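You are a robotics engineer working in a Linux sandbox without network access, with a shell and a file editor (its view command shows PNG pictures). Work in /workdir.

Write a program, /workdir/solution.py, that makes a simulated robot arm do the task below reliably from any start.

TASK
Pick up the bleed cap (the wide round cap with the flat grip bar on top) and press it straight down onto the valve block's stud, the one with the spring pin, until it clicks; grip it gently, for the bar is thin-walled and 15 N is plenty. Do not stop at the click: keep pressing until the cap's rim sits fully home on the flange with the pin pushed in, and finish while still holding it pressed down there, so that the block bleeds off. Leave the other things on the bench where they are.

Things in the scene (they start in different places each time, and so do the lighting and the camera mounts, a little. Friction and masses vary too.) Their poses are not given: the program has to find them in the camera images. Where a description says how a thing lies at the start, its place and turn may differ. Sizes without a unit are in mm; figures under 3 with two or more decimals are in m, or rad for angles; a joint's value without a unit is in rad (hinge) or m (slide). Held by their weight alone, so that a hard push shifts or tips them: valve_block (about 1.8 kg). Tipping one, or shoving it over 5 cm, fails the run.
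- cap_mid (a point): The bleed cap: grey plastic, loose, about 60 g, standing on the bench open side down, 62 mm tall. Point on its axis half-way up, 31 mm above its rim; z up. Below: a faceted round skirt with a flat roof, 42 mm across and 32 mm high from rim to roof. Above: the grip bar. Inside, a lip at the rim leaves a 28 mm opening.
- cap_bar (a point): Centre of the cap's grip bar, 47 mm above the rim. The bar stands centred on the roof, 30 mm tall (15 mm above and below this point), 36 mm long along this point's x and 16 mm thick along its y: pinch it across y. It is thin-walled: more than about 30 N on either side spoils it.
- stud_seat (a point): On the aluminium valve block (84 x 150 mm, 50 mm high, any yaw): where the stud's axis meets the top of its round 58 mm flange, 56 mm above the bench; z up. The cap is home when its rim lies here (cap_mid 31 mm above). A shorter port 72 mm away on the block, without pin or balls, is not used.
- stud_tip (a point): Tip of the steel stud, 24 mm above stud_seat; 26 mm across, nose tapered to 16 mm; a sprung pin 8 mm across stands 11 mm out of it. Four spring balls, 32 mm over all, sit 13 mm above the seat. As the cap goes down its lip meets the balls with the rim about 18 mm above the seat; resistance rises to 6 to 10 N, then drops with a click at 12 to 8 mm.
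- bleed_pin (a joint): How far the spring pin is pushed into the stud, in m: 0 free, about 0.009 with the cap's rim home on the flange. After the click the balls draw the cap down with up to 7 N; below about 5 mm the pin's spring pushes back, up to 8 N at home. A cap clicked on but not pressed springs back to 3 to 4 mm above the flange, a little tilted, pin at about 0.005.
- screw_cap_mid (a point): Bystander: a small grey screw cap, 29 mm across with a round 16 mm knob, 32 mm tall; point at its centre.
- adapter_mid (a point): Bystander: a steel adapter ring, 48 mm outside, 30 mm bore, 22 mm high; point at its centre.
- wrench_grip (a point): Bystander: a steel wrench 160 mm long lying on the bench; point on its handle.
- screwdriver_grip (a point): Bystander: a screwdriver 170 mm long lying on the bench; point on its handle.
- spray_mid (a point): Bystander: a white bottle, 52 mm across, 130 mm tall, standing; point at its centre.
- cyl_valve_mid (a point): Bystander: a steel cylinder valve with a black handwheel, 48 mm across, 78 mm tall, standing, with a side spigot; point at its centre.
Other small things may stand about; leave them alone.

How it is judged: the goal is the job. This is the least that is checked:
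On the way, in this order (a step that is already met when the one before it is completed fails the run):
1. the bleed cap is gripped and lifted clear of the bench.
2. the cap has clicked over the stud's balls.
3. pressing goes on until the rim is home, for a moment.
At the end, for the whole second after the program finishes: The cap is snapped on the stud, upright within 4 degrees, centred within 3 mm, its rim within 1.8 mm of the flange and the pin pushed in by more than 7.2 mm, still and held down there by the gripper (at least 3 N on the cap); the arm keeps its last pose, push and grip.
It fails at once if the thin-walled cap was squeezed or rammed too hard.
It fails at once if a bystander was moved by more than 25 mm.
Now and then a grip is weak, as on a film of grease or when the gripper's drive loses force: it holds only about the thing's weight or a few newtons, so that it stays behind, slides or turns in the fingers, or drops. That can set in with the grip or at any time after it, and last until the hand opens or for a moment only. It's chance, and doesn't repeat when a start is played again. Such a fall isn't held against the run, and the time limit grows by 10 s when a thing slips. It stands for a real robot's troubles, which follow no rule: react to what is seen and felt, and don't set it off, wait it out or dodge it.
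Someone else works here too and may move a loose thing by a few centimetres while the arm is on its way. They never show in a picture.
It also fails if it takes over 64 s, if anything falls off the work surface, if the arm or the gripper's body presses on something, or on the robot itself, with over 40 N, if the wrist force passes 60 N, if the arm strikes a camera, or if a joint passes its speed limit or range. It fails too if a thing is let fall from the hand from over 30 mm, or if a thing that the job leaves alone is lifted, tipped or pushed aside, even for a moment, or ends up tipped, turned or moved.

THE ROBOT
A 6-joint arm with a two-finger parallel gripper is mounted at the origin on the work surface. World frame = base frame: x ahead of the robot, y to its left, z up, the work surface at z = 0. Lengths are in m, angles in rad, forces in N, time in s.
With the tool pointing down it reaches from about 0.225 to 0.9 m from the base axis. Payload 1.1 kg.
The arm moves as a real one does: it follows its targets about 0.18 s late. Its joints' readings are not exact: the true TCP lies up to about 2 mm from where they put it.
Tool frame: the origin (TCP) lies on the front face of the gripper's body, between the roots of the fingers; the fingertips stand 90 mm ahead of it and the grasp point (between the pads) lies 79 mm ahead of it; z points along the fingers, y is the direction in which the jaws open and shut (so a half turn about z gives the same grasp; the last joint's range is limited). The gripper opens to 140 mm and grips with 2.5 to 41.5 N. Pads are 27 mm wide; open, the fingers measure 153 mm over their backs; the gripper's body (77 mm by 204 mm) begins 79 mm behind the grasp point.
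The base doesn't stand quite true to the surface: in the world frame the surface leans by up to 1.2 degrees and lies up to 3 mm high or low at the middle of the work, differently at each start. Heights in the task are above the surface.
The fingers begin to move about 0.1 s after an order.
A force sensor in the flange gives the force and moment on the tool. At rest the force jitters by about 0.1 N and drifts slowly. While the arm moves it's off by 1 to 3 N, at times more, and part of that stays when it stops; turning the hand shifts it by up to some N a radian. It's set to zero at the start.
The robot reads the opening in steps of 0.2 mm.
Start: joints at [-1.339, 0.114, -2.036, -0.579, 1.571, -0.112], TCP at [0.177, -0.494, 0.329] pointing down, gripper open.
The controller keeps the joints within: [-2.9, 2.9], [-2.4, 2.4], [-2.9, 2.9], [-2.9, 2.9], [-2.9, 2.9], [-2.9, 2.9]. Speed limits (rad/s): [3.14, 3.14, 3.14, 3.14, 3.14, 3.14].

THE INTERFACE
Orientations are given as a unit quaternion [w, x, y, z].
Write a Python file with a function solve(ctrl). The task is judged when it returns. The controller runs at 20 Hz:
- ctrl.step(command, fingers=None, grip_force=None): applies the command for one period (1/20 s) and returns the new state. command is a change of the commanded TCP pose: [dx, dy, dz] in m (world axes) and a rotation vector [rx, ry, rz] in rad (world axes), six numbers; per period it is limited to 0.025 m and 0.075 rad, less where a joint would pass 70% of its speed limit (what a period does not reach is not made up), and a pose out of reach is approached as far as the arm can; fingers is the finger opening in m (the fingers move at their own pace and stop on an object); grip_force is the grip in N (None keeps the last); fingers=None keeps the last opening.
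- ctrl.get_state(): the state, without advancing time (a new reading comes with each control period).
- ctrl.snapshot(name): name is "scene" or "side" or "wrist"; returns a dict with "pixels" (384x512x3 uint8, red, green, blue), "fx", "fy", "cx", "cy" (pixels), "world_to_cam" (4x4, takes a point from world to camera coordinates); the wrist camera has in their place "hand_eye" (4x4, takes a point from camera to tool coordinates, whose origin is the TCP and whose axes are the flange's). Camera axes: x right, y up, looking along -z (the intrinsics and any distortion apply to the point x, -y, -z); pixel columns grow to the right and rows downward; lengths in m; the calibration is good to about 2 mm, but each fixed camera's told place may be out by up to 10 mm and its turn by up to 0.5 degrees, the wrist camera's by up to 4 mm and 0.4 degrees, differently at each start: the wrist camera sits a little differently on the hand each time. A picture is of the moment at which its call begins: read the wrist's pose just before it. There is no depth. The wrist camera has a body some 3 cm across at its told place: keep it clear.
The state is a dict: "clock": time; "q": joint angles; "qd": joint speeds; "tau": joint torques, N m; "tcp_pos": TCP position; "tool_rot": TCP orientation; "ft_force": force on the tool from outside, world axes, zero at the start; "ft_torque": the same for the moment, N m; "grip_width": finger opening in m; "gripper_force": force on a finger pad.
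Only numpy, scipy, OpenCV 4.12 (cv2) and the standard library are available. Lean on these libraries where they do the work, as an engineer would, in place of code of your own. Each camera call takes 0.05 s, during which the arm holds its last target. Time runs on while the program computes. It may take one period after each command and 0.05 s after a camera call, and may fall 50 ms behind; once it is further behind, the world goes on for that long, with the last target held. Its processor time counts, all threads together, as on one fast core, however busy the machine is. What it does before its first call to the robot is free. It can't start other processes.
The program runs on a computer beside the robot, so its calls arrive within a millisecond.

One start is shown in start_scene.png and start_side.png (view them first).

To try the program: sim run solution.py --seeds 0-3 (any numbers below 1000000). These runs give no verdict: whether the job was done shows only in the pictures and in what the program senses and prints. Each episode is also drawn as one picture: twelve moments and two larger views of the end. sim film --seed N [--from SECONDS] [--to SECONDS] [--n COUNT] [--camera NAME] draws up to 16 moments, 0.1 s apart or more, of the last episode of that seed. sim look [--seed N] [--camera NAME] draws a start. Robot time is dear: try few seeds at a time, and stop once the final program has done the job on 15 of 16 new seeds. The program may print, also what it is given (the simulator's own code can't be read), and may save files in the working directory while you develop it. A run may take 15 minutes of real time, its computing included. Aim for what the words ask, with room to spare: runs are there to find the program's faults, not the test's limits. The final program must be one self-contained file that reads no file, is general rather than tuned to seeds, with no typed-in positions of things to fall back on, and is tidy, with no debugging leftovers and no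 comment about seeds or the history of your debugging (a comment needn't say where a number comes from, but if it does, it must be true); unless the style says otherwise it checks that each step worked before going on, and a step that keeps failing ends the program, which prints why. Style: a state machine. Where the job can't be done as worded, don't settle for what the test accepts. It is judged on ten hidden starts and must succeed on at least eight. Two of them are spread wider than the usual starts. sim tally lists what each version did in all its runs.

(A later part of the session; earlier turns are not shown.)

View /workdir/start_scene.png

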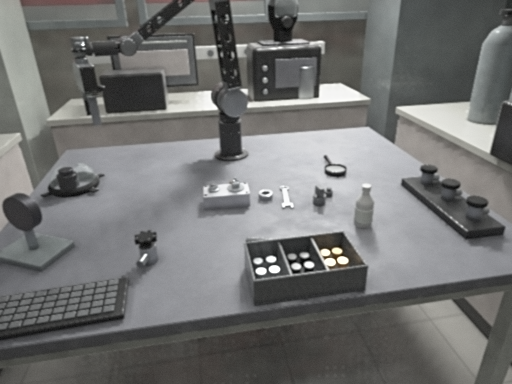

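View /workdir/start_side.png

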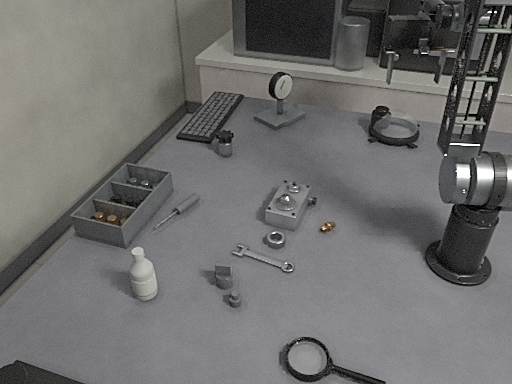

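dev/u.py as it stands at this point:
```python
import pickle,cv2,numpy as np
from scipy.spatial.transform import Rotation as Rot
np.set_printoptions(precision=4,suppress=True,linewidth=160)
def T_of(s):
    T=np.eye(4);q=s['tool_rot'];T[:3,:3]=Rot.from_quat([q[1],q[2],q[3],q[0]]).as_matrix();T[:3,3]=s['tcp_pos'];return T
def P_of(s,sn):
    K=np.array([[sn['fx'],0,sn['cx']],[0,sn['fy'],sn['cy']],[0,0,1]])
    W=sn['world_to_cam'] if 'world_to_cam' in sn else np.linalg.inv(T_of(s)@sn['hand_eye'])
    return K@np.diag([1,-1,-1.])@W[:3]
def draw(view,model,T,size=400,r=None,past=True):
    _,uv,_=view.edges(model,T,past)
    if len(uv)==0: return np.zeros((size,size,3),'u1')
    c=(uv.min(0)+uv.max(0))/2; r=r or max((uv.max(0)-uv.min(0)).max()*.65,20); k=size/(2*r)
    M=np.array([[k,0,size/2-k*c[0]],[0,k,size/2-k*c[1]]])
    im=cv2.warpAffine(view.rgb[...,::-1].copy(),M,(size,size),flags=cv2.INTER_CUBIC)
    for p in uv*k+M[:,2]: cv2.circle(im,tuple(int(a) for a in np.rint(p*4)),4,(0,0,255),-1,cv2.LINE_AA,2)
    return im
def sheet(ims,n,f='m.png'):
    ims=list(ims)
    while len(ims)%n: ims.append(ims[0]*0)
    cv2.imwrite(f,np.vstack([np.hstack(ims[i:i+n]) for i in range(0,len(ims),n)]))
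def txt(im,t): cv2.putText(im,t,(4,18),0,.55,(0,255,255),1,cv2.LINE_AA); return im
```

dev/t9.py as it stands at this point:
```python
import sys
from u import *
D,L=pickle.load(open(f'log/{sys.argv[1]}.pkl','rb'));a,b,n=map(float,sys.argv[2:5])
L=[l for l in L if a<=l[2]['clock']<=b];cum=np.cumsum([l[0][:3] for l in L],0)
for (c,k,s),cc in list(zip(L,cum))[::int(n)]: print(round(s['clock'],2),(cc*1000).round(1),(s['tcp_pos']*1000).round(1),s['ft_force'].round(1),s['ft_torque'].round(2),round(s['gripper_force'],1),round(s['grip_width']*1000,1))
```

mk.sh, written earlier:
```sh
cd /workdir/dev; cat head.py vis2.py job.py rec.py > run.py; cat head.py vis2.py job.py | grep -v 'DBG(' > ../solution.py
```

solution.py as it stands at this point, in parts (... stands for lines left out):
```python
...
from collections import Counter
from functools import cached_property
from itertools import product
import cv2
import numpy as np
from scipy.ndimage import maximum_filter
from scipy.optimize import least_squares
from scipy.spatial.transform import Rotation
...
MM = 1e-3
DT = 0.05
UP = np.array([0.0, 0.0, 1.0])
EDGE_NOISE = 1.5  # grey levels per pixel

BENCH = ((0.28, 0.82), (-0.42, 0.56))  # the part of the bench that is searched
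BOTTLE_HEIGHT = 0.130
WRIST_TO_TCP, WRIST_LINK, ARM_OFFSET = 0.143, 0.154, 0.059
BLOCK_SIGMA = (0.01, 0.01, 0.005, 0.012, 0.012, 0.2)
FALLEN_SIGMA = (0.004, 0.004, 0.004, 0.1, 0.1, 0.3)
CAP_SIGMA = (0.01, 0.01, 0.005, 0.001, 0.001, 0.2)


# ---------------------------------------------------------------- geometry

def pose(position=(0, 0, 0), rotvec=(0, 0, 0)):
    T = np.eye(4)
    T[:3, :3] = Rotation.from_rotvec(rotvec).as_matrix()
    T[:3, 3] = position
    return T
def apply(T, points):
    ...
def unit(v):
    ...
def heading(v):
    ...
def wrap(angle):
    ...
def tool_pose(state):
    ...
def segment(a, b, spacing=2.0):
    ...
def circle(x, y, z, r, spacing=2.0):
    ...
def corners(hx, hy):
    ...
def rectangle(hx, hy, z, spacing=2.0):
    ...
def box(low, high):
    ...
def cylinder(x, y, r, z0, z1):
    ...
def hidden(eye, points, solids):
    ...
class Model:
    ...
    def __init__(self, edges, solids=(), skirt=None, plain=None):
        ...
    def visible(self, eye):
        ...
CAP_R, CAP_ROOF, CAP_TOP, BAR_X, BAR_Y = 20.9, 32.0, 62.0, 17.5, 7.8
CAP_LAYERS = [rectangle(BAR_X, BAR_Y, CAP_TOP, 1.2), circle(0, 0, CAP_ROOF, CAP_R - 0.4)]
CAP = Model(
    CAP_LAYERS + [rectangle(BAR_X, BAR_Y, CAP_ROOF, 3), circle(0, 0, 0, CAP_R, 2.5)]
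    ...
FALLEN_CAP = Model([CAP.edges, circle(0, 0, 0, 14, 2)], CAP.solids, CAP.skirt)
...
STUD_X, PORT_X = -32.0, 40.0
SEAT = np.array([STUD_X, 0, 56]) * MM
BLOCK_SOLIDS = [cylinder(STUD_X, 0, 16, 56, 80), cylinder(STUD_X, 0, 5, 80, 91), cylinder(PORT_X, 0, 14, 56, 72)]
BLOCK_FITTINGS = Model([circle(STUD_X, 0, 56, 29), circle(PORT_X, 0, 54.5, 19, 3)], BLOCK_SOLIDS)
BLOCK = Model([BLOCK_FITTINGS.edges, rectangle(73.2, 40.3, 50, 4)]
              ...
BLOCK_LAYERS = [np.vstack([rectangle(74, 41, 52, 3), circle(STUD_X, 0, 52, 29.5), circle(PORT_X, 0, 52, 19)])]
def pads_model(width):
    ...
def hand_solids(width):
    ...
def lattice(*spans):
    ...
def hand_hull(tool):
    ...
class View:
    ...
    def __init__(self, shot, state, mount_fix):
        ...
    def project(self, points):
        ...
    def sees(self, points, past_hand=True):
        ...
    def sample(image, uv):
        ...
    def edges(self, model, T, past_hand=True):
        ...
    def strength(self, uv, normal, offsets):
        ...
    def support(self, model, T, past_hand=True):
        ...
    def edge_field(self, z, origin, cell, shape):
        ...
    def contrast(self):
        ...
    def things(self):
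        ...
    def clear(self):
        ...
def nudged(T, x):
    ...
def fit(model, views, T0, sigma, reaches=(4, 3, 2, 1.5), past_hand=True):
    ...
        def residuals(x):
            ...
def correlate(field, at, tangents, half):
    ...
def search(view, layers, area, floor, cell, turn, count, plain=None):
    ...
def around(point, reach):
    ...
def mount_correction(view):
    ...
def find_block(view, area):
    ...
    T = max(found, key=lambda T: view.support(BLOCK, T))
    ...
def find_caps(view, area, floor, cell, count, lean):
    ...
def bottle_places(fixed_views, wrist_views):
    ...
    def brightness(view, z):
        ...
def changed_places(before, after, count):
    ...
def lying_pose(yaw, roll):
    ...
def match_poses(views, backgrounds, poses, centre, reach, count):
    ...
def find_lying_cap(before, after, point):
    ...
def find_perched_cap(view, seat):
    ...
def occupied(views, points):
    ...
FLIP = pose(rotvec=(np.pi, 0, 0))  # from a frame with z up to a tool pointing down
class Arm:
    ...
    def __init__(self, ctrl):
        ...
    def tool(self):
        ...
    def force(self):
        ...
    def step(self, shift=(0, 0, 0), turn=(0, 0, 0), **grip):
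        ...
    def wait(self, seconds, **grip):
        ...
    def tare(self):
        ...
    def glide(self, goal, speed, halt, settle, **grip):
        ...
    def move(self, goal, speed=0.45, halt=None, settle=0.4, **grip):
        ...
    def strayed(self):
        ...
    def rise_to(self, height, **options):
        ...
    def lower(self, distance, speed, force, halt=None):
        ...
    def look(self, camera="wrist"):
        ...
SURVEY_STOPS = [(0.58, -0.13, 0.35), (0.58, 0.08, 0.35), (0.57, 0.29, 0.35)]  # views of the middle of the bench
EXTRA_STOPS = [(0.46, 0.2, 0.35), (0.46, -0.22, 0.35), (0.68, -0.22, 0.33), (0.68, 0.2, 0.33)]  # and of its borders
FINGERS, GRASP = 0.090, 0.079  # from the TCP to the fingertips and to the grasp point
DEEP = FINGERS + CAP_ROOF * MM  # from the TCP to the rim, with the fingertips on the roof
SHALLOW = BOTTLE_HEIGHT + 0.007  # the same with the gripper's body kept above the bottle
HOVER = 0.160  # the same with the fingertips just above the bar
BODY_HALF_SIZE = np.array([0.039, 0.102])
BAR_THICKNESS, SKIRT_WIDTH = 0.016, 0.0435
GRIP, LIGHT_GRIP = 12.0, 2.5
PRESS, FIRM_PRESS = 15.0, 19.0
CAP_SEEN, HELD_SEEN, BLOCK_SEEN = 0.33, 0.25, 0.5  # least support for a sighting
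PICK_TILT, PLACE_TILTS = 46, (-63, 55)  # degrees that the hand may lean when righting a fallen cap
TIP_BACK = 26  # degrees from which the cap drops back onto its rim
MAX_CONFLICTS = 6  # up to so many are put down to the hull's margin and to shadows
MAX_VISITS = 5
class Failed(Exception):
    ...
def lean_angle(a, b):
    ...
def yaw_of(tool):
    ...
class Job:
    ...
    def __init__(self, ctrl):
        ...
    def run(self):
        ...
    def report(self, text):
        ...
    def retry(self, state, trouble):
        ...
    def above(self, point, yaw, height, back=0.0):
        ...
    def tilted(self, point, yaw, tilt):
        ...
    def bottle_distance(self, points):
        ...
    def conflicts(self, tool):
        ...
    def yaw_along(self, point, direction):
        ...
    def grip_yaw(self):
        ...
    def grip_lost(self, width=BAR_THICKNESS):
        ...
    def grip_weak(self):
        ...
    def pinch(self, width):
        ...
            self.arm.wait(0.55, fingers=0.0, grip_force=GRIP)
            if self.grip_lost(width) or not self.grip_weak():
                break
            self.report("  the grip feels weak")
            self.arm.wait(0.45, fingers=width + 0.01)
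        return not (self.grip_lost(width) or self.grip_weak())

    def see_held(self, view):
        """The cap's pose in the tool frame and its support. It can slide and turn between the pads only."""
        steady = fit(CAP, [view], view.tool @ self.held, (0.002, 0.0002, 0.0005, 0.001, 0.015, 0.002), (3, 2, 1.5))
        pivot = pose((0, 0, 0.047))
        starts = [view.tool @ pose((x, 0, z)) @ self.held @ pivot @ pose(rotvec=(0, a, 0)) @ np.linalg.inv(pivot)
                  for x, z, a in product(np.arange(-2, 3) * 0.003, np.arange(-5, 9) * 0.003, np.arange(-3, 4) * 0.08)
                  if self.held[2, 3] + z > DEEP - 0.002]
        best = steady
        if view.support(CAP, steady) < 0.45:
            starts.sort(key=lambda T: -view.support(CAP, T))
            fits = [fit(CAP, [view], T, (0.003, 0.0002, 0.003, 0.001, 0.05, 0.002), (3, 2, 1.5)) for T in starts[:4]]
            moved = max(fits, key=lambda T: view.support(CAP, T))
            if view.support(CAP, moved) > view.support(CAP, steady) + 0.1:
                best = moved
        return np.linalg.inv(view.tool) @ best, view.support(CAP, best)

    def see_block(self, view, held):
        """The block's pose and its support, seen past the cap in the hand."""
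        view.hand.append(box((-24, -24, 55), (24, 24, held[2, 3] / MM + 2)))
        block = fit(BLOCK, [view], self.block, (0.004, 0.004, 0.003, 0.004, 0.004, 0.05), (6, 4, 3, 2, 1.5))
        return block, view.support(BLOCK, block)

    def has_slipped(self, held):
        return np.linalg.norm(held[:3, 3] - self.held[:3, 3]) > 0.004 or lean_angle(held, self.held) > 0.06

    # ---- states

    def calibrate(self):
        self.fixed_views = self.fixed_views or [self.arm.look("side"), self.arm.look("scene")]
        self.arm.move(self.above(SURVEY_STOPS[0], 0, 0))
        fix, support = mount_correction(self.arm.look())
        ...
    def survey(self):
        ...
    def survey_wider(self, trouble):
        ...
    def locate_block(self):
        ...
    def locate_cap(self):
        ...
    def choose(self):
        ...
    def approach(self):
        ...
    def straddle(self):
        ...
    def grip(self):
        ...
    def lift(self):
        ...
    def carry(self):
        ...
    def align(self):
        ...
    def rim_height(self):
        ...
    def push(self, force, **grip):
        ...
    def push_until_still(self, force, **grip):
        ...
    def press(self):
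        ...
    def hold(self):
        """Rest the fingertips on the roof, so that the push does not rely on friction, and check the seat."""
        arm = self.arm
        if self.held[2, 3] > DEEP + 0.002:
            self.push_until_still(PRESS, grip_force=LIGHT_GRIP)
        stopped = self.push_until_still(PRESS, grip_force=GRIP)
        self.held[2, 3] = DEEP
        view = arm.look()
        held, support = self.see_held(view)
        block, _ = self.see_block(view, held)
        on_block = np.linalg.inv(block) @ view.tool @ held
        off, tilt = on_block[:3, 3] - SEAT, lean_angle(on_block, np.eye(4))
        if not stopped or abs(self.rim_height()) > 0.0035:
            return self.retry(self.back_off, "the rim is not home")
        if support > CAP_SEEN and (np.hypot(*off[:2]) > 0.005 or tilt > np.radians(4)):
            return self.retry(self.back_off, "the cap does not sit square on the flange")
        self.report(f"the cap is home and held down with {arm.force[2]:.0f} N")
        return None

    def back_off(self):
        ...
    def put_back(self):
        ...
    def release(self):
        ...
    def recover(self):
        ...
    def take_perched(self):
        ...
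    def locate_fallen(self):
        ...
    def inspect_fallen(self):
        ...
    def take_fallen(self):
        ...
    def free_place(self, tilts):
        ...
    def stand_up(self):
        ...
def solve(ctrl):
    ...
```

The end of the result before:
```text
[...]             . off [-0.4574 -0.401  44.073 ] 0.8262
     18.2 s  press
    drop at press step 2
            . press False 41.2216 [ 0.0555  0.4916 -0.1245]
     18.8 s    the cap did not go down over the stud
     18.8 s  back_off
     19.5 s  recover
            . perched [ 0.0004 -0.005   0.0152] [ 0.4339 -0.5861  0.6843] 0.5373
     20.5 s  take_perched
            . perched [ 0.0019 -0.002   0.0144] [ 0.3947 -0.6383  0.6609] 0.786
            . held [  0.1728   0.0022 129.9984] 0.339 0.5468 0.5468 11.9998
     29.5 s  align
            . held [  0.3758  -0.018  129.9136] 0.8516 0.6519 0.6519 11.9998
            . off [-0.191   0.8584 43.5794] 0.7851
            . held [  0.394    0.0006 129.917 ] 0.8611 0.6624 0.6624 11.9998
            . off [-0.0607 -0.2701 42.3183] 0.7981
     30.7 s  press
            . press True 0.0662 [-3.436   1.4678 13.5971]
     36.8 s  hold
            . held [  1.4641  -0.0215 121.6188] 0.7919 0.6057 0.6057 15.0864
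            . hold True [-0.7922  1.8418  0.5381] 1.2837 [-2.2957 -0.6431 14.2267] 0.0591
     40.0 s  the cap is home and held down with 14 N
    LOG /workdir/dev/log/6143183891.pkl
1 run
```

```bash
cd /workdir/dev; cat > t20.py <<'E'
from u import *; from run import *
I=[]
for f,ts in (('6047502179',(20.3,27.9,49.1)),('6027922102',(28,))):
  D,L=pickle.load(open(f'log/{f}.pkl','rb'));F,_=mount_correction(View(D[2][2],D[2][1],np.eye(4)))
  for t in ts:
    d=min(D,key=lambda d:abs(d[1]['clock']-t));v=View(d[2],d[1],F);j=Job.__new__(Job);j.held=pose(DEEP*UP)@FLIP
    class A: state=d[1]
    j.arm=A;h,s=j.see_held(v);I.append(txt(draw(v,CAP,v.tool@h,500,70),f"{d[1]['clock']:.1f}"))
sheet(I,4,'../m.png')
E
python3 t20.py; python3 t9.py 6047502179 20.5 30 5
```

View /workdir/m.png

```text
        . held [ -0.9069  -0.0632 121.8964] 0.3696 0.5848 0.5848 12.375
        . held [  1.5553  -0.1638 119.5556] 4.0381 0.1893 0.4706 7.1313
        . held [  0.9995  -0.0563 122.2292] 0.4699 0.5478 0.5478 18.4439
        . held [  1.0833  -0.072  122.0965] 1.082 0.5987 0.5987 18.7911
20.5 [0. 0. 0.] [598.2  -4.2 226.2] [-0.1  1.2 -0.6] [-0.02  0.    0.02] 12.4 15.9
20.75 [ 0.  0. -3.] [598.2  -4.4 225.8] [-0.2  0.8 -0.3] [-0.01 -0.    0.02] 12.4 15.9
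21.0 [ 0.   0.  -7.9] [598.8  -4.5 222.2] [0.2 0.9 0.7] [-0.02 -0.01  0.02] 0.0 16.6
21.25 [-0.1  0.  -6.4] [599.3  -4.5 220. ] [-1.7  1.6  6.3] [0.13 0.48 0.02] 12.0 15.9
21.5 [-0.1  0.  -8.9] [598.1  -4.4 218.7] [0.1 1.2 1. ] [ 0.09 -0.02  0.02] 4.6 15.9
21.75 [ -0.    0.1 -11.6] [598.   -4.3 216.5] [-0.2  2.   1.3] [ 0.14 -0.01  0.01] 4.6 15.9
22.0 [ -0.    0.1 -14.2] [598.1  -4.4 213.8] [-0.   2.2  0.8] [ 0.19 -0.01  0.02] 4.6 15.9
22.25 [  0.    0.1 -16.9] [598.2  -4.3 211.1] [-0.5  2.2  0.9] [ 0.24 -0.01  0.02] 4.6 16.1
22.5 [  0.1   0.2 -19.6] [598.2  -4.3 208.4] [-0.3  2.5  1.3] [ 0.28 -0.01  0.02] 4.6 16.1
22.75 [  0.1   0.3 -22.2] [598.2  -4.4 205.8] [0.2 2.  0.6] [ 0.31 -0.01  0.02] 4.6 16.1
23.0 [  0.1   0.3 -24.9] [598.3  -4.3 203.1] [0.  1.7 0.7] [0.29 0.01 0.02] 4.6 15.9
23.25 [  0.2   0.3 -27.5] [598.4  -4.1 200.6] [-0.6  2.3  2.7] [0.33 0.08 0.02] 5.0 15.9
23.5 [  0.2   0.5 -29.6] [599.4  -3.9 199.6] [-0.7  2.8  7.6] [0.45 0.14 0.02] 5.2 16.1
23.75 [  0.2   0.6 -30.7] [600.1  -3.9 199.2] [-0.6  1.6 10. ] [0.28 0.14 0.02] 5.3 16.3
24.0 [  0.2   0.6 -31.5] [600.5  -4.  198.8] [-0.6  1.3 10.8] [0.16 0.15 0.01] 5.5 17.2
24.25 [  0.2   0.6 -32.2] [600.7  -4.1 198.3] [-0.7  1.3 11.1] [0.15 0.16 0.01] 5.6 17.2
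24.5 [  0.2   0.6 -32.8] [600.8  -4.1 197.7] [-0.7  1.1 10.9] [0.15 0.11 0.01] 5.5 17.4
24.75 [  0.2   0.6 -33.6] [600.7  -4.1 196.7] [-0.3  1.3  9.6] [ 0.13 -0.06  0.  ] 4.8 17.4
25.0 [  0.2   0.7 -34.9] [599.5  -4.  194. ] [1.  1.9 2.4] [ 0.12 -0.07  0.02] 1.2 16.1
25.25 [  0.3   0.7 -37.6] [598.   -3.7 189.7] [0.  2.1 0.6] [0.24 0.02 0.02] 4.6 15.9
25.5 [  0.3   0.7 -40.3] [598.6  -3.7 187.9] [-0.2  1.8  2.2] [ 0.28 -0.01  0.02] 4.8 15.9
25.75 [  0.4   0.7 -42.1] [599.1  -3.7 186.1] [-0.4  1.6  4.7] [0.17 0.03 0.02] 4.7 15.9
26.0 [  0.4   0.7 -43.3] [599.1  -3.7 184.5] [0.3 1.5 5.5] [ 0.16 -0.06  0.01] 4.7 15.9
26.25 [  0.4   0.8 -44.4] [599.1  -3.7 183.4] [-0.3  1.4  6.2] [0.17 0.04 0.02] 4.7 15.9
26.5 [  0.4   0.8 -45.4] [599.3  -3.7 182.6] [-0.8  1.7  8. ] [0.2  0.13 0.02] 5.1 15.9
26.75 [  0.4   0.8 -46.1] [599.7  -3.7 182.6] [-0.7  1.7 10.5] [0.18 0.15 0.  ] 5.4 16.1
27.0 [  0.4   0.8 -46.5] [600.   -3.7 182.6] [-0.9  1.4 11.7] [0.09 0.18 0.02] 6.0 16.3
27.25 [  0.4   0.8 -46.8] [600.2  -3.7 182.5] [-1.1  1.4 12.8] [0.09 0.2  0.01] 6.6 16.3
27.5 [  0.4   0.8 -46.9] [600.3  -3.7 182.5] [-0.9  1.5 13.2] [0.09 0.2  0.01] 6.9 16.3
27.75 [  0.4   0.8 -47. ] [600.4  -3.8 182.5] [-1.   1.6 13.6] [0.09 0.21 0.02] 7.1 16.5
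28.28 [  0.4   0.8 -46.3] [600.4  -3.8 182.6] [-0.9  1.8 13.8] [0.1  0.21 0.02] 7.1 16.5
28.53 [  0.4   0.8 -41.9] [599.8  -3.7 182.6] [0.2 1.4 8.6] [ 0.04 -0.02  0.02] 4.4 16.3
28.78 [  0.4   0.8 -34.5] [598.3  -3.6 185.5] [0.5 0.9 4.6] [-0.11 -0.07  0.03] 3.9 15.9
29.03 [  0.4   0.8 -25.5] [597.1  -3.5 192.1] [ 0.4  0.8 -0.6] [-0.08  0.02  0.03] 4.6 15.9
29.28 [  0.4   0.8 -15.7] [598.2  -3.5 203.4] [-0.2  1.  -0.2] [-0.07  0.01  0.02] 4.6 15.9
29.53 [ 0.4  0.8 -6.4] [598.5  -3.6 213.5] [ 0.1  0.5 -0.7] [-0.07 -0.    0.01] 4.6 15.9
29.78 [0.4 0.8 1.4] [598.6  -3.5 222.5] [-0.2  1.1 -0.1] [-0.01  0.01  0.02] 0.0 0.5
```

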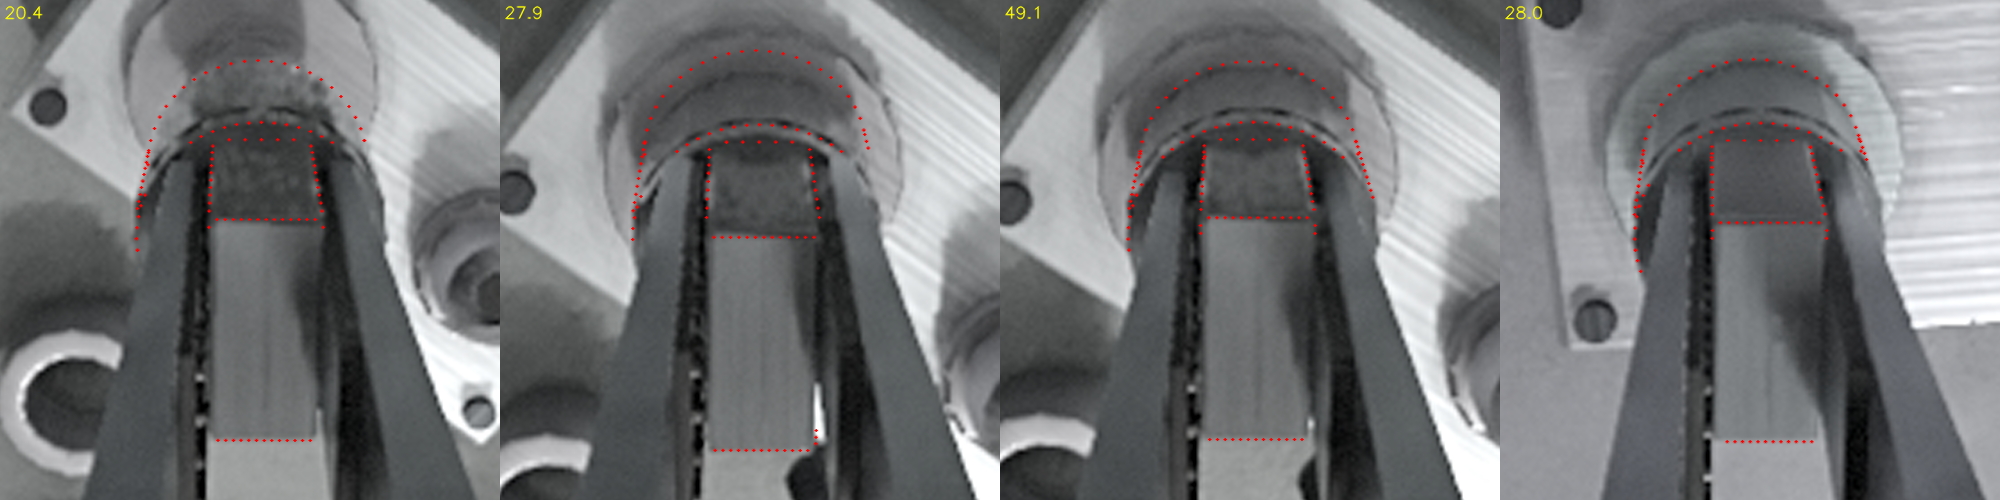

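```bash
cd /workdir/dev; python3 - <<'E'
s=open('job.py').read()
a=s.index("    def see_held");b=s.index("    def see_block")
s=s[:a]+'''    def see_held(self, view):
        """The cap's pose in the tool frame, and its support.

        Unmoved, shifted along the bar, slid and turned are tried in turn; a later one must fit clearly better."""
        def placed(x=0.0, z=0.0, turn=0.0):
            return view.tool @ pose((x, 0, z)) @ self.held @ pose(0.047 * UP, (0, turn, 0)) @ pose(-0.047 * UP)

        def best_of(starts, sigma):
            fits = [fit(CAP, [view], T, sigma, (3, 2, 1.5)) for T in starts]
            return max(((view.support(CAP, T), T) for T in fits), key=lambda match: match[0])

        support, cap = best_of([placed()], STEADY_SIGMA)
        if support < 0.45:
            shifted = best_of([placed(x) for x in np.array([-6, -4, -2, 2, 4, 6]) * MM], STEADY_SIGMA)
            if shifted[0] > support + 0.06:
                support, cap = shifted
        if support < 0.4:
            grid = product(np.arange(-2, 3) * 0.003, np.arange(-5, 9) * 0.003, np.arange(-3, 4) * 0.08)
            starts = [placed(x, z, turn) for x, z, turn in grid if self.held[2, 3] + z > DEEP - 0.002]
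            slid = best_of(sorted(starts, key=lambda T: -view.support(CAP, T))[:6], SLID_SIGMA)
            if slid[0] > support + 0.12:
                support, cap = slid
        DBG('held',(np.linalg.inv(view.tool) @ cap)[:3,3]*1000,np.degrees(lean_angle(cap,view.tool@FLIP)),support,self.arm.state['gripper_force'])
        return np.linalg.inv(view.tool) @ cap, support

'''+s[b:]
s=s.replace("abs(self.rim_height()) > 0.0035","abs(self.rim_height()) > 0.003")
s=s.replace('''        stopped = self.push_until_still(PRESS, grip_force=GRIP)
        self.held[2, 3] = DEEP
''','''        self.held[2, 3] = DEEP
        for _ in range(round(0.7 / DT)):  # time for the sideways load to ease off
            self.push(PRESS, grip_force=GRIP)
        stopped = self.push_until_still(PRESS)
''')
open('job.py','w').write(s)
s=open('vis2.py').read()
s=s.replace("BLOCK_SIGMA = (0.01,","\n# How far a guess is trusted: shifts along, then turns about, the thing's own x, y and z.\nBLOCK_SIGMA = (0.01,").replace("CAP_SIGMA = (0.01, 0.01, 0.005, 0.001, 0.001, 0.2)\n","CAP_SIGMA = (0.01, 0.01, 0.005, 0.001, 0.001, 0.2)\nSTEADY_SIGMA = (0.002, 0.0002, 0.0005, 0.001, 0.015, 0.002)\nSLID_SIGMA = (0.003, 0.0002, 0.003, 0.001, 0.05, 0.002)\n")
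open('vis2.py','w').write(s)
E
sh mk.sh; python3 t20.py; cat ../solution.py; awk 'length>120' ../solution.py
```

```text
        . held [ -0.9069  -0.0632 121.8964] 0.3696 0.5848 12.375
        . held [ -3.2628  -0.1346 122.0889] 0.6925 0.4081 7.1313
        . held [  0.9995  -0.0563 122.2292] 0.4699 0.5478 18.4439
        . held [  1.0833  -0.072  122.0965] 1.082 0.5987 18.7911
"""Pick up the bleed cap, press it home on the valve block's stud and hold it there.

Things are found by fitting their edges to the wrist camera's pictures; contacts
are made by feel. The job itself is the state machine in the class Job.
"""
from collections import Counter
from functools import cached_property
from itertools import product

import cv2
import numpy as np
from scipy.ndimage import maximum_filter
from scipy.optimize import least_squares
from scipy.spatial.transform import Rotation

cv2.setNumThreads(1)
MM = 1e-3
DT = 0.05
UP = np.array([0.0, 0.0, 1.0])
EDGE_NOISE = 1.5  # grey levels per pixel

BENCH = ((0.28, 0.82), (-0.42, 0.56))  # the part of the bench that is searched
BOTTLE_HEIGHT = 0.130
WRIST_TO_TCP, WRIST_LINK, ARM_OFFSET = 0.143, 0.154, 0.059

# How far a guess is trusted: shifts along, then turns about, the thing's own x, y and z.
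BLOCK_SIGMA = (0.01, 0.01, 0.005, 0.012, 0.012, 0.2)
FALLEN_SIGMA = (0.004, 0.004, 0.004, 0.1, 0.1, 0.3)
CAP_SIGMA = (0.01, 0.01, 0.005, 0.001, 0.001, 0.2)
STEADY_SIGMA = (0.002, 0.0002, 0.0005, 0.001, 0.015, 0.002)
SLID_SIGMA = (0.003, 0.0002, 0.003, 0.001, 0.05, 0.002)


# ---------------------------------------------------------------- geometry

def pose(position=(0, 0, 0), rotvec=(0, 0, 0)):
    T = np.eye(4)
    T[:3, :3] = Rotation.from_rotvec(rotvec).as_matrix()
    T[:3, 3] = position
    return T


def apply(T, points):
    return np.asarray(points) @ T[:3, :3].T + T[:3, 3]


def unit(v):
    return v / (np.linalg.norm(v, axis=-1, keepdims=True) + 1e-12)


def heading(v):
    return np.arctan2(v[1], v[0])


def wrap(angle):
    return (angle + np.pi) % (2 * np.pi) - np.pi


def tool_pose(state):
    return pose(state["tcp_pos"], Rotation.from_quat(state["tool_rot"], scalar_first=True).as_rotvec())


# Shapes are given in mm and kept in m. An edge is an array of samples (point,
# tangent); a solid is a convex body given by its planes (normal, offset).

def segment(a, b, spacing=2.0):
    a, b = np.array(a, float), np.array(b, float)
    n = max(2, int(np.linalg.norm(b - a) / spacing))
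    s = (np.arange(n)[:, None] + 1) / (n + 1)
    return np.hstack([(a + s * (b - a)) * MM, np.tile(unit(b - a), (n, 1))])


def circle(x, y, z, r, spacing=2.0):
    a = np.linspace(0, 2 * np.pi, int(2 * np.pi * r / spacing), endpoint=False)
    c, s, o = np.cos(a), np.sin(a), np.zeros_like(a)
    return np.c_[(x + r * c) * MM, (y + r * s) * MM, (z + o) * MM, -s, c, o]


def corners(hx, hy):
    return [(hx, hy), (-hx, hy), (-hx, -hy), (hx, -hy)]


def rectangle(hx, hy, z, spacing=2.0):
    c = corners(hx, hy)
    return np.vstack([segment((*c[i - 1], z), (*c[i], z), spacing) for i in range(4)])


def box(low, high):
    return np.c_[np.vstack([np.eye(3), -np.eye(3)]), np.r_[high, -np.array(low)] * MM]


def cylinder(x, y, r, z0, z1):
    a = np.linspace(0, 2 * np.pi, 16, endpoint=False)
    c, s = np.cos(a), np.sin(a)
    return np.vstack([np.c_[c, s, 0 * a, (r + x * c + y * s) * MM], [0, 0, 1, z1 * MM], [0, 0, -1, -z0 * MM]])


def hidden(eye, points, solids):
    """Which points have one of the solids between them and the eye."""
    out = np.zeros(len(points), bool)
    for planes in solids:
        rate = (points - eye) @ planes[:, :3].T
        rate[np.abs(rate) < 1e-12] = 1e-12
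        t = (planes[:, 3] - planes[:, :3] @ eye) / rate
        enter = np.where(rate < 0, t, 0).max(axis=1)
        leave = np.where(rate > 0, t, 1).min(axis=1)
        out |= np.maximum(enter, 0) < np.minimum(leave, 1)
    return out


class Model:
    """The edges of a thing, and the solids that can hide them."""

    def __init__(self, edges, solids=(), skirt=None, plain=None):
        self.edges, self.solids, self.skirt, self.plain = np.vstack(edges), solids, skirt, plain

    def visible(self, eye):
        edges = self.edges
        if self.skirt:
            r, height = self.skirt
            spread = np.arccos(min(1.0, r * MM / max(np.hypot(*eye[:2]), 1e-6)))
            for a in heading(eye) + np.array([spread, -spread]):
                x, y = r * np.cos(a), r * np.sin(a)
                edges = np.vstack([edges, segment((x, y, 0), (x, y, height), 3)])
        return edges[~hidden(eye, edges[:, :3], self.solids)]


# The cap, with its origin at the centre of the rim. Its edges are rounded, so
# they show a little inside the nominal sizes.
CAP_R, CAP_ROOF, CAP_TOP, BAR_X, BAR_Y = 20.9, 32.0, 62.0, 17.5, 7.8
CAP_LAYERS = [rectangle(BAR_X, BAR_Y, CAP_TOP, 1.2), circle(0, 0, CAP_ROOF, CAP_R - 0.4)]
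CAP = Model(
    CAP_LAYERS + [rectangle(BAR_X, BAR_Y, CAP_ROOF, 3), circle(0, 0, 0, CAP_R, 2.5)]
    + [segment((*c, CAP_ROOF), (*c, CAP_TOP), 3) for c in corners(BAR_X, BAR_Y)],
    [box((0.2 - BAR_X, 0.2 - BAR_Y, 30), (BAR_X - 0.2, BAR_Y - 0.2, CAP_TOP - 0.2)),
     cylinder(0, 0, CAP_R - 0.8, 0.2, CAP_ROOF - 0.2)],
    skirt=(CAP_R, CAP_ROOF),
    plain=np.array([(x, y, CAP_TOP) for x in range(-14, 15, 2) for y in range(-4, 5, 2)]) * MM)
FALLEN_CAP = Model([CAP.edges, circle(0, 0, 0, 14, 2)], CAP.solids, CAP.skirt)

# The block, with its origin under its centre: top face, corner screws, flange and port.
STUD_X, PORT_X = -32.0, 40.0
SEAT = np.array([STUD_X, 0, 56]) * MM
BLOCK_SOLIDS = [cylinder(STUD_X, 0, 16, 56, 80), cylinder(STUD_X, 0, 5, 80, 91), cylinder(PORT_X, 0, 14, 56, 72)]
BLOCK_FITTINGS = Model([circle(STUD_X, 0, 56, 29), circle(PORT_X, 0, 54.5, 19, 3)], BLOCK_SOLIDS)
BLOCK = Model([BLOCK_FITTINGS.edges, rectangle(73.2, 40.3, 50, 4)]
              + [circle(*c, 52, 4.5, 1.5) for c in corners(66.3, 33.2)], BLOCK_SOLIDS)
BLOCK_LAYERS = [np.vstack([rectangle(74, 41, 52, 3), circle(STUD_X, 0, 52, 29.5), circle(PORT_X, 0, 52, 19)])]


def pads_model(width):
    """The outlines of the two finger pads in the tool frame."""
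    w, x, root, tip = width / MM / 2, 12, 32.7, 86.7
    edges = []
    for face, back in ((w - 0.2, w + 3), (-w - 0.4, -w - 3)):
        edges += [segment((-x, face, tip), (x, face, tip), 1), segment((-x, face, root), (-x, face, tip)),
                  segment((-x, face, root), (-x, back, root), 0.4), segment((x, face, tip), (x, back, tip), 0.5),
                  segment((x, back, root), (x, back, tip)), segment((x, back, root), (-x, back, root))]
    return Model(edges)


def hand_solids(width):
    """What of the hand blocks the wrist camera's view, in the tool frame, with a margin."""
    w = width / MM / 2
    return [box((-15, w - 0.8, -5), (15, w + 9, 91)), box((-15, -w - 9, -5), (15, 0.8 - w, 91)),
            box((-42, -105, -30), (12, 105, 0))]


def lattice(*spans):
    return np.array(list(product(*spans))) * MM


def hand_hull(tool):
    """Points around the gripper's body, the camera and the arm's wrist, with a margin."""
    body = lattice(np.linspace(-46, 46, 7), np.linspace(-110, 110, 15), (6, -20, -45, -70))
    camera = lattice((65, 85, 105), (-27, -7, 13), (-103, -83, -63))
    wrist = apply(tool, (0, 0, -WRIST_TO_TCP))
    azimuth = heading(wrist) - np.arcsin(ARM_OFFSET / np.hypot(*wrist[:2]))
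    link = unit(np.cross((-np.sin(azimuth), np.cos(azimuth), 0), tool[:3, 2]))
    spine = wrist + np.linspace(0, WRIST_LINK, 6)[:, None] * link
    sleeve = (spine[:, None] + lattice(*[(-45, 0, 45)] * 3)).reshape(-1, 3)
    return np.vstack([apply(tool, body), apply(tool, camera), sleeve])


# ------------------------------------------------------------------ vision

class View:
    """One picture, with the pose of the camera that took it."""

    def __init__(self, shot, state, mount_fix):
        self.tool = tool_pose(state)
        self.width = state["grip_width"]
        self.hand = []
        if "hand_eye" in shot:
            self.hand = hand_solids(self.width)
            camera = self.tool @ mount_fix @ shot["hand_eye"]
        else:
            camera = np.linalg.inv(shot["world_to_cam"])
        K = np.array([[shot["fx"], 0, shot["cx"]], [0, shot["fy"], shot["cy"]], [0, 0, 1]])
        self.P = K @ np.diag([1.0, -1.0, -1.0]) @ np.linalg.inv(camera)[:3]
        self.eye = camera[:3, 3]
        self.rgb = shot["pixels"]
        self.image = cv2.GaussianBlur(self.rgb.astype(np.float32), (0, 0), 0.6)
        self.gx = cv2.Scharr(self.image, cv2.CV_32F, 1, 0, scale=1 / 32)
        self.gy = cv2.Scharr(self.image, cv2.CV_32F, 0, 1, scale=1 / 32)

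    def project(self, points):
        h = points @ self.P[:, :3].T + self.P[:, 3]
        return h[..., :2] / np.maximum(h[..., 2:], 1e-6)

    def sees(self, points, past_hand=True):
        uv = self.project(points)
        ok = ((uv > 3) & (uv < np.array(self.rgb.shape[1::-1]) - 4)).all(axis=1)
        if past_hand:
            to_tool = np.linalg.inv(self.tool)
            ok &= ~hidden(apply(to_tool, self.eye), apply(to_tool, points), self.hand)
        return ok

    @staticmethod
    def sample(image, uv):
        return cv2.remap(image, uv.astype(np.float32), None, cv2.INTER_LINEAR, borderMode=cv2.BORDER_REPLICATE)

    def edges(self, model, T, past_hand=True):
        """The model's samples that show at pose T: points, pixels, normals in the picture."""
        e = model.visible(apply(np.linalg.inv(T), self.eye))
        e = e[self.sees(apply(T, e[:, :3]), past_hand)]
        uv = self.project(apply(T, e[:, :3]))
        t = unit(self.project(apply(T, e[:, :3] + MM * e[:, 3:])) - uv)
        return e[:, :3], uv, np.c_[-t[:, 1], t[:, 0]]

    def strength(self, uv, normal, offsets):
        """Squared gradient across and along each edge, at offsets across it."""
        at = uv[:, None] + offsets[None, :, None] * normal[:, None]
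        gx, gy = self.sample(self.gx, at), self.sample(self.gy, at)
        nx, ny = normal[:, 0, None, None], normal[:, 1, None, None]
        return ((gx * nx + gy * ny) ** 2).mean(axis=2), ((gy * nx - gx * ny) ** 2).mean(axis=2)

    def support(self, model, T, past_hand=True):
        """How well the picture bears out the model's edges: 0 by chance, 1 at best."""
        _, uv, normal = self.edges(model, T, past_hand)
        if len(uv) < 25:
            return 0.0
        across, along = self.strength(uv, normal, np.array([-0.5, 0.5, -2.5, 2.5]))
        edge = across[:, :2].max(axis=1)
        clutter = along[:, :2].mean(axis=1) + across[:, 2:].min(axis=1)
        score = np.mean((edge - clutter) / (edge + clutter + EDGE_NOISE ** 2))
        if model.plain is not None:
            uv = self.project(apply(T, model.plain))[None]
            g = (self.sample(self.gx, uv) ** 2 + self.sample(self.gy, uv) ** 2).mean(axis=2)
            score -= 0.5 * np.mean(g / (g + (2 * EDGE_NOISE) ** 2))
        return float(score)

    def edge_field(self, z, origin, cell, shape):
        """Edge directions (as doubled angles) on a level grid at height z."""
        H = np.c_[self.P[:, :2] * cell, self.P @ [*origin, z, 1]]
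        flags = cv2.WARP_INVERSE_MAP | cv2.INTER_LINEAR
        flat = cv2.warpPerspective(self.image.mean(axis=2), H, shape, flags=flags)
        valid = cv2.warpPerspective(self.clear, H, shape, flags=flags)
        valid = cv2.erode(valid, np.ones((3, 3))) > 0.99
        g = cv2.Scharr(flat, cv2.CV_32F, 1, 0, scale=1 / 32) + 1j * cv2.Scharr(flat, cv2.CV_32F, 0, 1, scale=1 / 32)
        return valid * g * g / (np.abs(g) ** 2 + EDGE_NOISE ** 2)

    @cached_property
    def contrast(self):
        """Brightness as a multiple of the surrounding bench's."""
        grey = cv2.cvtColor(self.rgb, cv2.COLOR_RGB2GRAY)
        bench = np.where(self.clear > 0, grey, np.median(grey)).astype(np.uint8)
        return (grey / (cv2.medianBlur(bench, 101) + 1.0)).astype(np.float32)

    @cached_property
    def things(self):
        """1 where the picture shows something other than bare bench."""
        edges = np.hypot(self.gx, self.gy).mean(axis=2) > 4 * EDGE_NOISE
        mask = (edges | (self.contrast < 0.7) | (self.contrast > 1.3)).astype(np.uint8)
        mask = cv2.morphologyEx(mask, cv2.MORPH_CLOSE, np.ones((15, 15)))
        return cv2.dilate(mask, np.ones((5, 5))).astype(np.float32)

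    @cached_property
    def clear(self):
        """1 where the picture is not covered by the hand."""
        mask = np.ones(self.rgb.shape[:2], np.float32)
        for planes in self.hand:
            vertices = np.array(np.meshgrid(*zip(-planes[3:, 3], planes[:3, 3]))).reshape(3, -1).T
            uv = self.project(apply(self.tool, vertices)).clip(-1e4, 1e4)
            cv2.fillConvexPoly(mask, cv2.convexHull(uv.astype(np.int32)), 0)
        return mask


def nudged(T, x):
    """Pose T shifted by x[:3] and turned by x[3:], along its own axes."""
    return T @ pose(x[:3], x[3:])


def fit(model, views, T0, sigma, reaches=(4, 3, 2, 1.5), past_hand=True):
    """Pull a model onto the edges in the views, from T0, which is trusted to sigma (its own axes)."""
    sigma = np.array(sigma, float)
    x = np.zeros(6)
    for reach in reaches:
        offsets = np.arange(-reach - 1, reach + 1.01, 0.25)
        matches = []
        for view in views:
            points, uv, normal = view.edges(model, nudged(T0, x * sigma), past_hand)
            if len(points) < 10:
                continue
            across, along = view.strength(uv, normal, offsets)
            g = np.sqrt(np.maximum(across - 0.5 * along, 0))
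            peak = (g == maximum_filter(g, (1, 5))) & (np.abs(offsets) <= reach)
            merit = peak * g / (g + 3 * EDGE_NOISE) * np.exp(-0.5 * (offsets / reach) ** 2)
            best = merit.argmax(axis=1)
            matches.append((view, points, uv + offsets[best, None] * normal, normal, np.sqrt(merit.max(axis=1))))
        if not matches:
            break

        def residuals(x):
            T = nudged(T0, x * sigma)
            r = [w * ((view.project(apply(T, p)) - uv) * n).sum(axis=1) for view, p, uv, n, w in matches]
            scale = reach / 3
            r = np.concatenate(r) / scale
            return np.r_[np.sign(r) * np.sqrt(np.log1p(r * r)) * scale, x]

        x = least_squares(residuals, x, method="lm", max_nfev=35).x
    return nudged(T0, x * sigma)


def correlate(field, at, tangents, half):
    """Match edge samples (complex places in cells, complex tangents) with an edge field at every shift."""
    kernel = np.zeros((2 * half + 1,) * 2, np.complex64)
    rows, cols = [np.rint(part).astype(int).clip(-half, half) + half for part in (at.imag, at.real)]
    np.add.at(kernel, (rows, cols), -np.exp(2j * np.angle(tangents)))
    return sum(cv2.filter2D(part(field).astype(np.float32), -1, part(kernel).copy(), borderType=cv2.BORDER_CONSTANT)
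               for part in (np.real, np.imag))


def search(view, layers, area, floor, cell, turn, count, plain=None):
    """Best places for an upright thing in an area: its level edges, matched at every place and yaw."""
    (x0, x1), (y0, y1) = area
    shape = int((x1 - x0) / cell), int((y1 - y0) / cell)
< truncated lines 342-842 >
...   goal = self.above(seat, heading(seat), self.held[2, 3] + 0.05, back=0.025)
        goal = goal @ pose((0, np.copysign(0.06, apply(np.linalg.inv(goal), arm.tool[:3, 3])[1]), 0))
        way = np.linspace(arm.tool[:3, 3], goal[:3, 3], 30)
        if self.bottle_distance(way).min() < 0.07:
            goal[2, 3] = BOTTLE_HEIGHT + self.held[2, 3] + 0.02
        if not (arm.rise_to(goal[2, 3] - 0.012, speed=0.2, halt=self.grip_lost, settle=0)
                and arm.move(goal, 0.3, self.grip_lost)):
            return self.retry(self.recover, "the cap has dropped")
        view = arm.look()
        held, support = self.see_held(view)
        if support < HELD_SEEN or lean_angle(held, self.held) > 0.07:
            return self.retry(self.put_back, "the cap has turned in the fingers")
        if self.has_slipped(held):
            self.held = held
        block, support = self.see_block(view, held)
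        if support < 0.65:
            block, support = find_block(view, around(self.block[:3, 3], 0.12))
        if support < BLOCK_SEEN:
            return self.retry(self.carry, "the valve block is not where it was")
        self.block = block
        return self.align

    def align(self):
        """Centre the rim over the stud, with both in the same picture."""
        arm = self.arm
        seat = apply(self.block, SEAT)
        if not arm.move(self.above(seat, heading(seat), self.held[2, 3] + 0.042), halt=self.grip_lost):
            return self.retry(self.recover, "the cap has dropped")
        for tolerance in (0.0008, 0.001, 0.0012, 0.0015):
            view = arm.look()
            held, support = self.see_held(view)
            if self.grip_lost():
                return self.retry(self.recover, "the cap has dropped")
            if support < HELD_SEEN or lean_angle(held, self.held) > 0.07:
                return self.retry(self.put_back, "the cap has turned in the fingers")
            block, support = self.see_block(view, held)
            if support < BLOCK_SEEN:
                return self.retry(self.carry, "the valve block has been moved")
            off = apply(np.linalg.inv(block), (view.tool @ held)[:3, 3]) - SEAT
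            if np.hypot(*off[:2]) < tolerance:
                self.block, self.held = block, held
                return self.press
            arm.move(pose(-block[:3, :2] @ off[:2]) @ arm.target, settle=0.3)
        return self.retry(self.align, "the cap does not come to rest over the stud")

    def rim_height(self):
        """The rim's height over the flange, if the cap is where it was last seen in the hand."""
        return (apply(np.linalg.inv(self.block), (self.arm.tool @ self.held)[:3, 3]) - SEAT)[2]

    def push(self, force, **grip):
        """One period of pressing down with a force while yielding sideways."""
        axis = self.block[:3, 2]
        along = self.arm.force @ axis
        across = self.arm.force - along * axis
        give = unit(across) * min(max(np.linalg.norm(across) - 0.8, 0) * 4e-5, 2e-4)
        gain = 4e-5 if self.rim_height() > 0.005 else 2.5e-5
        self.arm.step(give - axis * np.clip((force - along) * gain, -1e-3, 6e-4), **grip)
        return along

    def push_until_still(self, force, **grip):
        """Press until the hand has stopped under the force; False if it never does."""
        heights = []
        for _ in range(round(10 / DT)):
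            along = self.push(force, **grip)
            heights.append(self.arm.tool[2, 3])
            if len(heights) > 8 and heights[-9] - heights[-1] < 0.00015 and along > force - 1.5:
                return True
            if self.grip_lost() or self.rim_height() < DEEP - self.held[2, 3] - 0.006:
                break
        return False

    def press(self):
        """Press the cap over the balls and on, down to the flange."""
        arm = self.arm
        arm.tare()
        arm.lower(max(self.rim_height() - 0.026, 0.001), 0.02, 3.0, self.grip_lost)
        for force in (PRESS, FIRM_PRESS):
            stopped = self.push_until_still(force)
            if not stopped or self.rim_height() < 0.005:
                break
        if not stopped or self.rim_height() >= 0.005:
            return self.retry(self.back_off, "the cap did not go down over the stud")
        return self.hold

    def hold(self):
        """Rest the fingertips on the roof, so that the push does not rely on friction, and check the seat."""
        arm = self.arm
        if self.held[2, 3] > DEEP + 0.002:
            self.push_until_still(PRESS, grip_force=LIGHT_GRIP)
        self.held[2, 3] = DEEP
        for _ in range(round(0.7 / DT)):  # time for the sideways load to ease off
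            self.push(PRESS, grip_force=GRIP)
        stopped = self.push_until_still(PRESS)
        view = arm.look()
        held, support = self.see_held(view)
        block, _ = self.see_block(view, held)
        on_block = np.linalg.inv(block) @ view.tool @ held
        off, tilt = on_block[:3, 3] - SEAT, lean_angle(on_block, np.eye(4))
        if not stopped or abs(self.rim_height()) > 0.003:
            return self.retry(self.back_off, "the rim is not home")
        if support > CAP_SEEN and (np.hypot(*off[:2]) > 0.005 or tilt > np.radians(4)):
            return self.retry(self.back_off, "the cap does not sit square on the flange")
        self.report(f"the cap is home and held down with {arm.force[2]:.0f} N")
        return None

    def back_off(self):
        arm = self.arm
        arm.rise_to(apply(self.block, SEAT)[2] + self.held[2, 3] + 0.05, speed=0.04)
        return self.recover if self.grip_lost() else self.align

    def put_back(self):
        """Stand the cap where it was picked up, to take a new grip."""
        arm = self.arm
        over = self.pick_pose.copy()
        over[2, 3] = arm.target[2, 3]
        if np.linalg.norm(over[:2, 3] - arm.target[:2, 3]) > 0.01:
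            if not (arm.move(over, 0.2, self.grip_lost, settle=0)
                    and arm.move(pose(0.035 * UP) @ self.pick_pose, 0.15, self.grip_lost)):
                return self.retry(self.recover, "the cap has dropped")
        if self.grip_lost():
            return self.release
        arm.tare()
        if arm.lower(arm.target[2, 3] - self.pick_pose[2, 3], 0.025, 2.5):
            arm.step(0.001 * UP)
        return self.release

    def release(self):
        self.arm.wait(0.4, fingers=0.04)
        self.arm.rise_to(self.cap[2, 3] + 0.17, speed=0.15, settle=0)
        return self.approach

    def recover(self):
        """After a fall: if it happened at the stud, the cap may be hanging on it."""
        arm = self.arm
        seat = apply(self.block, SEAT)
        if np.linalg.norm((arm.tool[:3, 3] - seat)[:2]) > 0.04:
            return self.survey
        arm.rise_to(seat[2] + 0.2, speed=0.15, settle=0)
        arm.move(self.above(seat, heading(seat), 0.22), fingers=0.14)
        self.perch_view = arm.look()
        support, self.perched = find_perched_cap(self.perch_view, seat)
        return self.take_perched if support > CAP_SEEN else self.survey

    def take_perched(self):
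        """Take the cap off the stud by its bar, coming at it along its own axis."""
        arm = self.arm
        cap, reach = self.perched, DEEP + 0.008
        if np.cos(self.yaw_along(cap[:3, 3], cap[:3, 0]) - heading(cap[:3, 0])) < 0:
            cap = cap @ pose(rotvec=np.pi * UP)
        if self.conflicts(cap @ pose(reach * UP) @ FLIP) > MAX_CONFLICTS:
            raise Failed("the cap hangs on the stud where the hand has no room to reach it")
        arm.move(cap @ pose(0.175 * UP) @ FLIP, 0.2, fingers=0.07)
        view = arm.look()
        fits = [fit(CAP, [self.perch_view, view], pose(z * UP) @ cap, FALLEN_SIGMA, (6, 4, 2, 1.5))
                for z in (-0.006, 0, 0.006)]
        cap = max(fits, key=lambda T: view.support(CAP, T))
        arm.move(cap @ pose(HOVER * UP) @ FLIP, settle=0.1, fingers=0.044)
        arm.tare()
        if not (arm.move(cap @ pose(reach * UP) @ FLIP, 0.03, lambda: np.linalg.norm(arm.force) > 4)
                and self.pinch(BAR_THICKNESS)):
            arm.move(cap @ pose(0.175 * UP) @ FLIP, 0.1, fingers=0.044)
            arm.move(self.above(cap[:3, 3], yaw_of(arm.target), 0.2))
            return self.retry(self.recover, "the fingers did not get hold of the cap on the stud")
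        self.held = pose(reach * UP) @ FLIP
        arm.move(pose(0.02 * UP + 0.015 * cap[:3, 2]) @ arm.target, 0.05, settle=0)
        arm.move(self.above(apply(self.block, SEAT), yaw_of(arm.target), reach + 0.055), 0.15)
        self.held, _ = self.see_held(arm.look())
        return self.align

    def locate_fallen(self):
        """Look for a cap on its side where the bench has changed."""
        best, cap = 0, None
        for place in changed_places(self.reference, self.views, 3):
            place[2] = self.block[2, 3]
            standing = max(find_caps(view, around(place, 0.07), 0, 0.002, 2, self.lean)[0][0] for view in self.views)
            support, T = find_lying_cap(self.reference, self.views, place)
            if standing > max(support, 0.45):
                return self.locate_cap
            if support > best:
                best, cap = support, T
            if best > 0.42:
                break
        if best < 0.3:
            return self.locate_cap
        self.cap = cap
        return self.inspect_fallen

    def inspect_fallen(self):
        """Take a close look at the cap lying on its side."""
        arm = self.arm
        middle = apply(self.cap, (0, 0, CAP_ROOF * MM))
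        arm.move(self.above(middle, self.yaw_along(middle, self.cap[:3, 2]), 0.2, back=0.02))
        close = arm.look()
        views = [close] + [view for view in self.views if view.support(FALLEN_CAP, self.cap) > 0.1]
        across = np.cross(UP, self.cap[:3, 2])
        starts = [pose(middle + shift * across, turn * UP) @ pose(-middle) @ self.cap
                  for shift in np.arange(-2, 3) * 0.006 for turn in (-0.15, 0, 0.15)]
        fits = [fit(FALLEN_CAP, views, T, FALLEN_SIGMA, (4, 2, 1.5)) for T in starts]
        cap = max(fits, key=lambda T: close.support(FALLEN_CAP, T) + np.mean([v.support(FALLEN_CAP, T) for v in views]))
        if close.support(FALLEN_CAP, cap) < CAP_SEEN:
            return self.retry(self.survey, "the fallen cap is not where it was expected")
        self.cap = cap
        self.views = self.views + [close]
        return self.take_fallen

    def take_fallen(self):
        """Pinch the skirt, the hand leaning over towards the bar as far as there is room."""
        arm = self.arm
        point = apply(self.cap, (0, 0, 0.023)) + 0.003 * UP
        yaw = self.yaw_along(point, self.cap[:3, 2])
        side = np.sign(np.cos(heading(self.cap[:3, 2]) - yaw))
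        options = [(self.tilted(point, yaw + askew, side * np.radians(tilt)), askew)
                   for tilt, askew in product((PICK_TILT, 38, 31, 24, 14, 0, -10, -20), (0, 0.25, -0.25))]
        conflicts = [max(self.conflicts(goal), 1) for goal, _ in options]
        if min(conflicts) > MAX_CONFLICTS:
            raise Failed("the cap has fallen where the hand has no room to reach it")
        goal, askew = options[np.argmin(conflicts)]
        self.cap = pose(point, askew * UP) @ pose(-point) @ self.cap  # the pads will square it up
        arm.move(pose(0.13 * UP) @ goal, settle=0, fingers=0.06)
        arm.move(pose(0.05 * UP) @ goal, 0.2, settle=0.25)
        arm.tare()
        arm.lower(0.05, 0.035, 3.5)
        holds = arm.tool[2, 3] - goal[2, 3] < 0.01 and self.pinch(SKIRT_WIDTH)
        self.held = np.linalg.inv(arm.tool) @ self.cap
        self.held[1, 3] = 0
        if not holds:
            arm.wait(0.3, fingers=0.06)
        arm.rise_to(goal[2, 3] + 0.13, speed=0.25, settle=0)
        if self.grip_lost(SKIRT_WIDTH):
            return self.retry(self.survey, "the fingers did not get hold of the fallen cap")
        return self.stand_up

    def free_place(self, tilts):
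        """The nearest tool pose, with the first of the tilts, over bare bench and with room for them all."""
        here = self.arm.tool[:3, 3]
        x, y = np.meshgrid(np.arange(0.42, 0.68, 0.03), np.arange(-0.3, 0.46, 0.03))
        spots = np.c_[x.ravel(), y.ravel(), np.full(x.size, self.block[2, 3])]
        patch = np.vstack([circle(0, 0, 5, r, 6)[:, :3] for r in (8, 20, 32, 44, 56)])
        for spot in sorted(spots, key=lambda spot: np.linalg.norm(spot - here)):
            if occupied(self.views, spot + patch).any():
                continue
            yaws = heading(spot) + np.radians(np.arange(-90, 91, 30))
            for yaw in sorted(yaws, key=lambda yaw: abs(wrap(yaw - yaw_of(self.arm.target)))):
                goals = [self.tilted(spot + 0.026 * UP, yaw, tilt) for tilt in tilts]
                if all(np.hypot(*apply(goal, -WRIST_TO_TCP * UP)[:2]) < 0.72 and self.conflicts(goal) < 2
                       for goal in goals):
                    return goals[0]
        raise Failed("there is no free place to stand the cap")

    def stand_up(self):
        """Swing the hand over until the cap is upright, and set it down on bare bench.

        If the hand cannot swing that far, it lays the cap down there, where it has room for a better grip."""
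        arm = self.arm
        axis = self.held[:3, 2]
        upright = np.arctan2(-axis[0], -axis[2])
        tilt = np.clip(upright, *np.radians(PLACE_TILTS))
        stands = abs(upright - tilt) < np.radians(TIP_BACK)
        if stands:
            tilts = tilt, 0
        else:
            tilts = np.arctan2(-arm.target[2, 0], -arm.target[2, 2]), -np.sign(upright) * np.radians(PICK_TILT)
        goal = self.free_place(tilts)
        high = pose(0.13 * UP) @ goal
        yaws = [yaw_of(arm.target), yaw_of(high)]
        azimuth = heading(goal[:3, 3])
        midway = self.tilted((apply(arm.target, GRASP * UP) + apply(high, GRASP * UP)) / 2,
                             azimuth + np.mean(wrap(np.array(yaws) - azimuth)), 0)
        for waypoint in (midway, high, pose(0.025 * UP) @ goal):
            if not arm.move(waypoint, 0.3, halt=lambda: self.grip_lost(SKIRT_WIDTH), settle=0):
                return self.retry(self.survey, "the cap has dropped again")
        arm.wait(0.25)
        arm.tare()
        if not arm.lower(0.04, 0.018, 2.5):
            return self.retry(self.stand_up, "the cap did not meet the bench")
        cap = arm.tool @ self.held
        arm.wait(0.6, fingers=0.07)
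        arm.rise_to(goal[2, 3] + 0.12, speed=0.25, settle=0)
        if not stands:
            self.cap = cap
            return self.take_fallen
        self.cap = pose((*cap[:2, 3], self.block[2, 3])) @ self.lean @ pose(rotvec=heading(cap[:3, 0]) * UP)
        return self.approach


def solve(ctrl):
    try:
        Job(ctrl).run()
    except Failed as reason:
        print(f"Gave up: {reason}")
    fields = [new.edge_field(*grid) - (0.5 * old.edge_field(*grid) if old else 0) for new, old in zip(views, backgrounds)]
```

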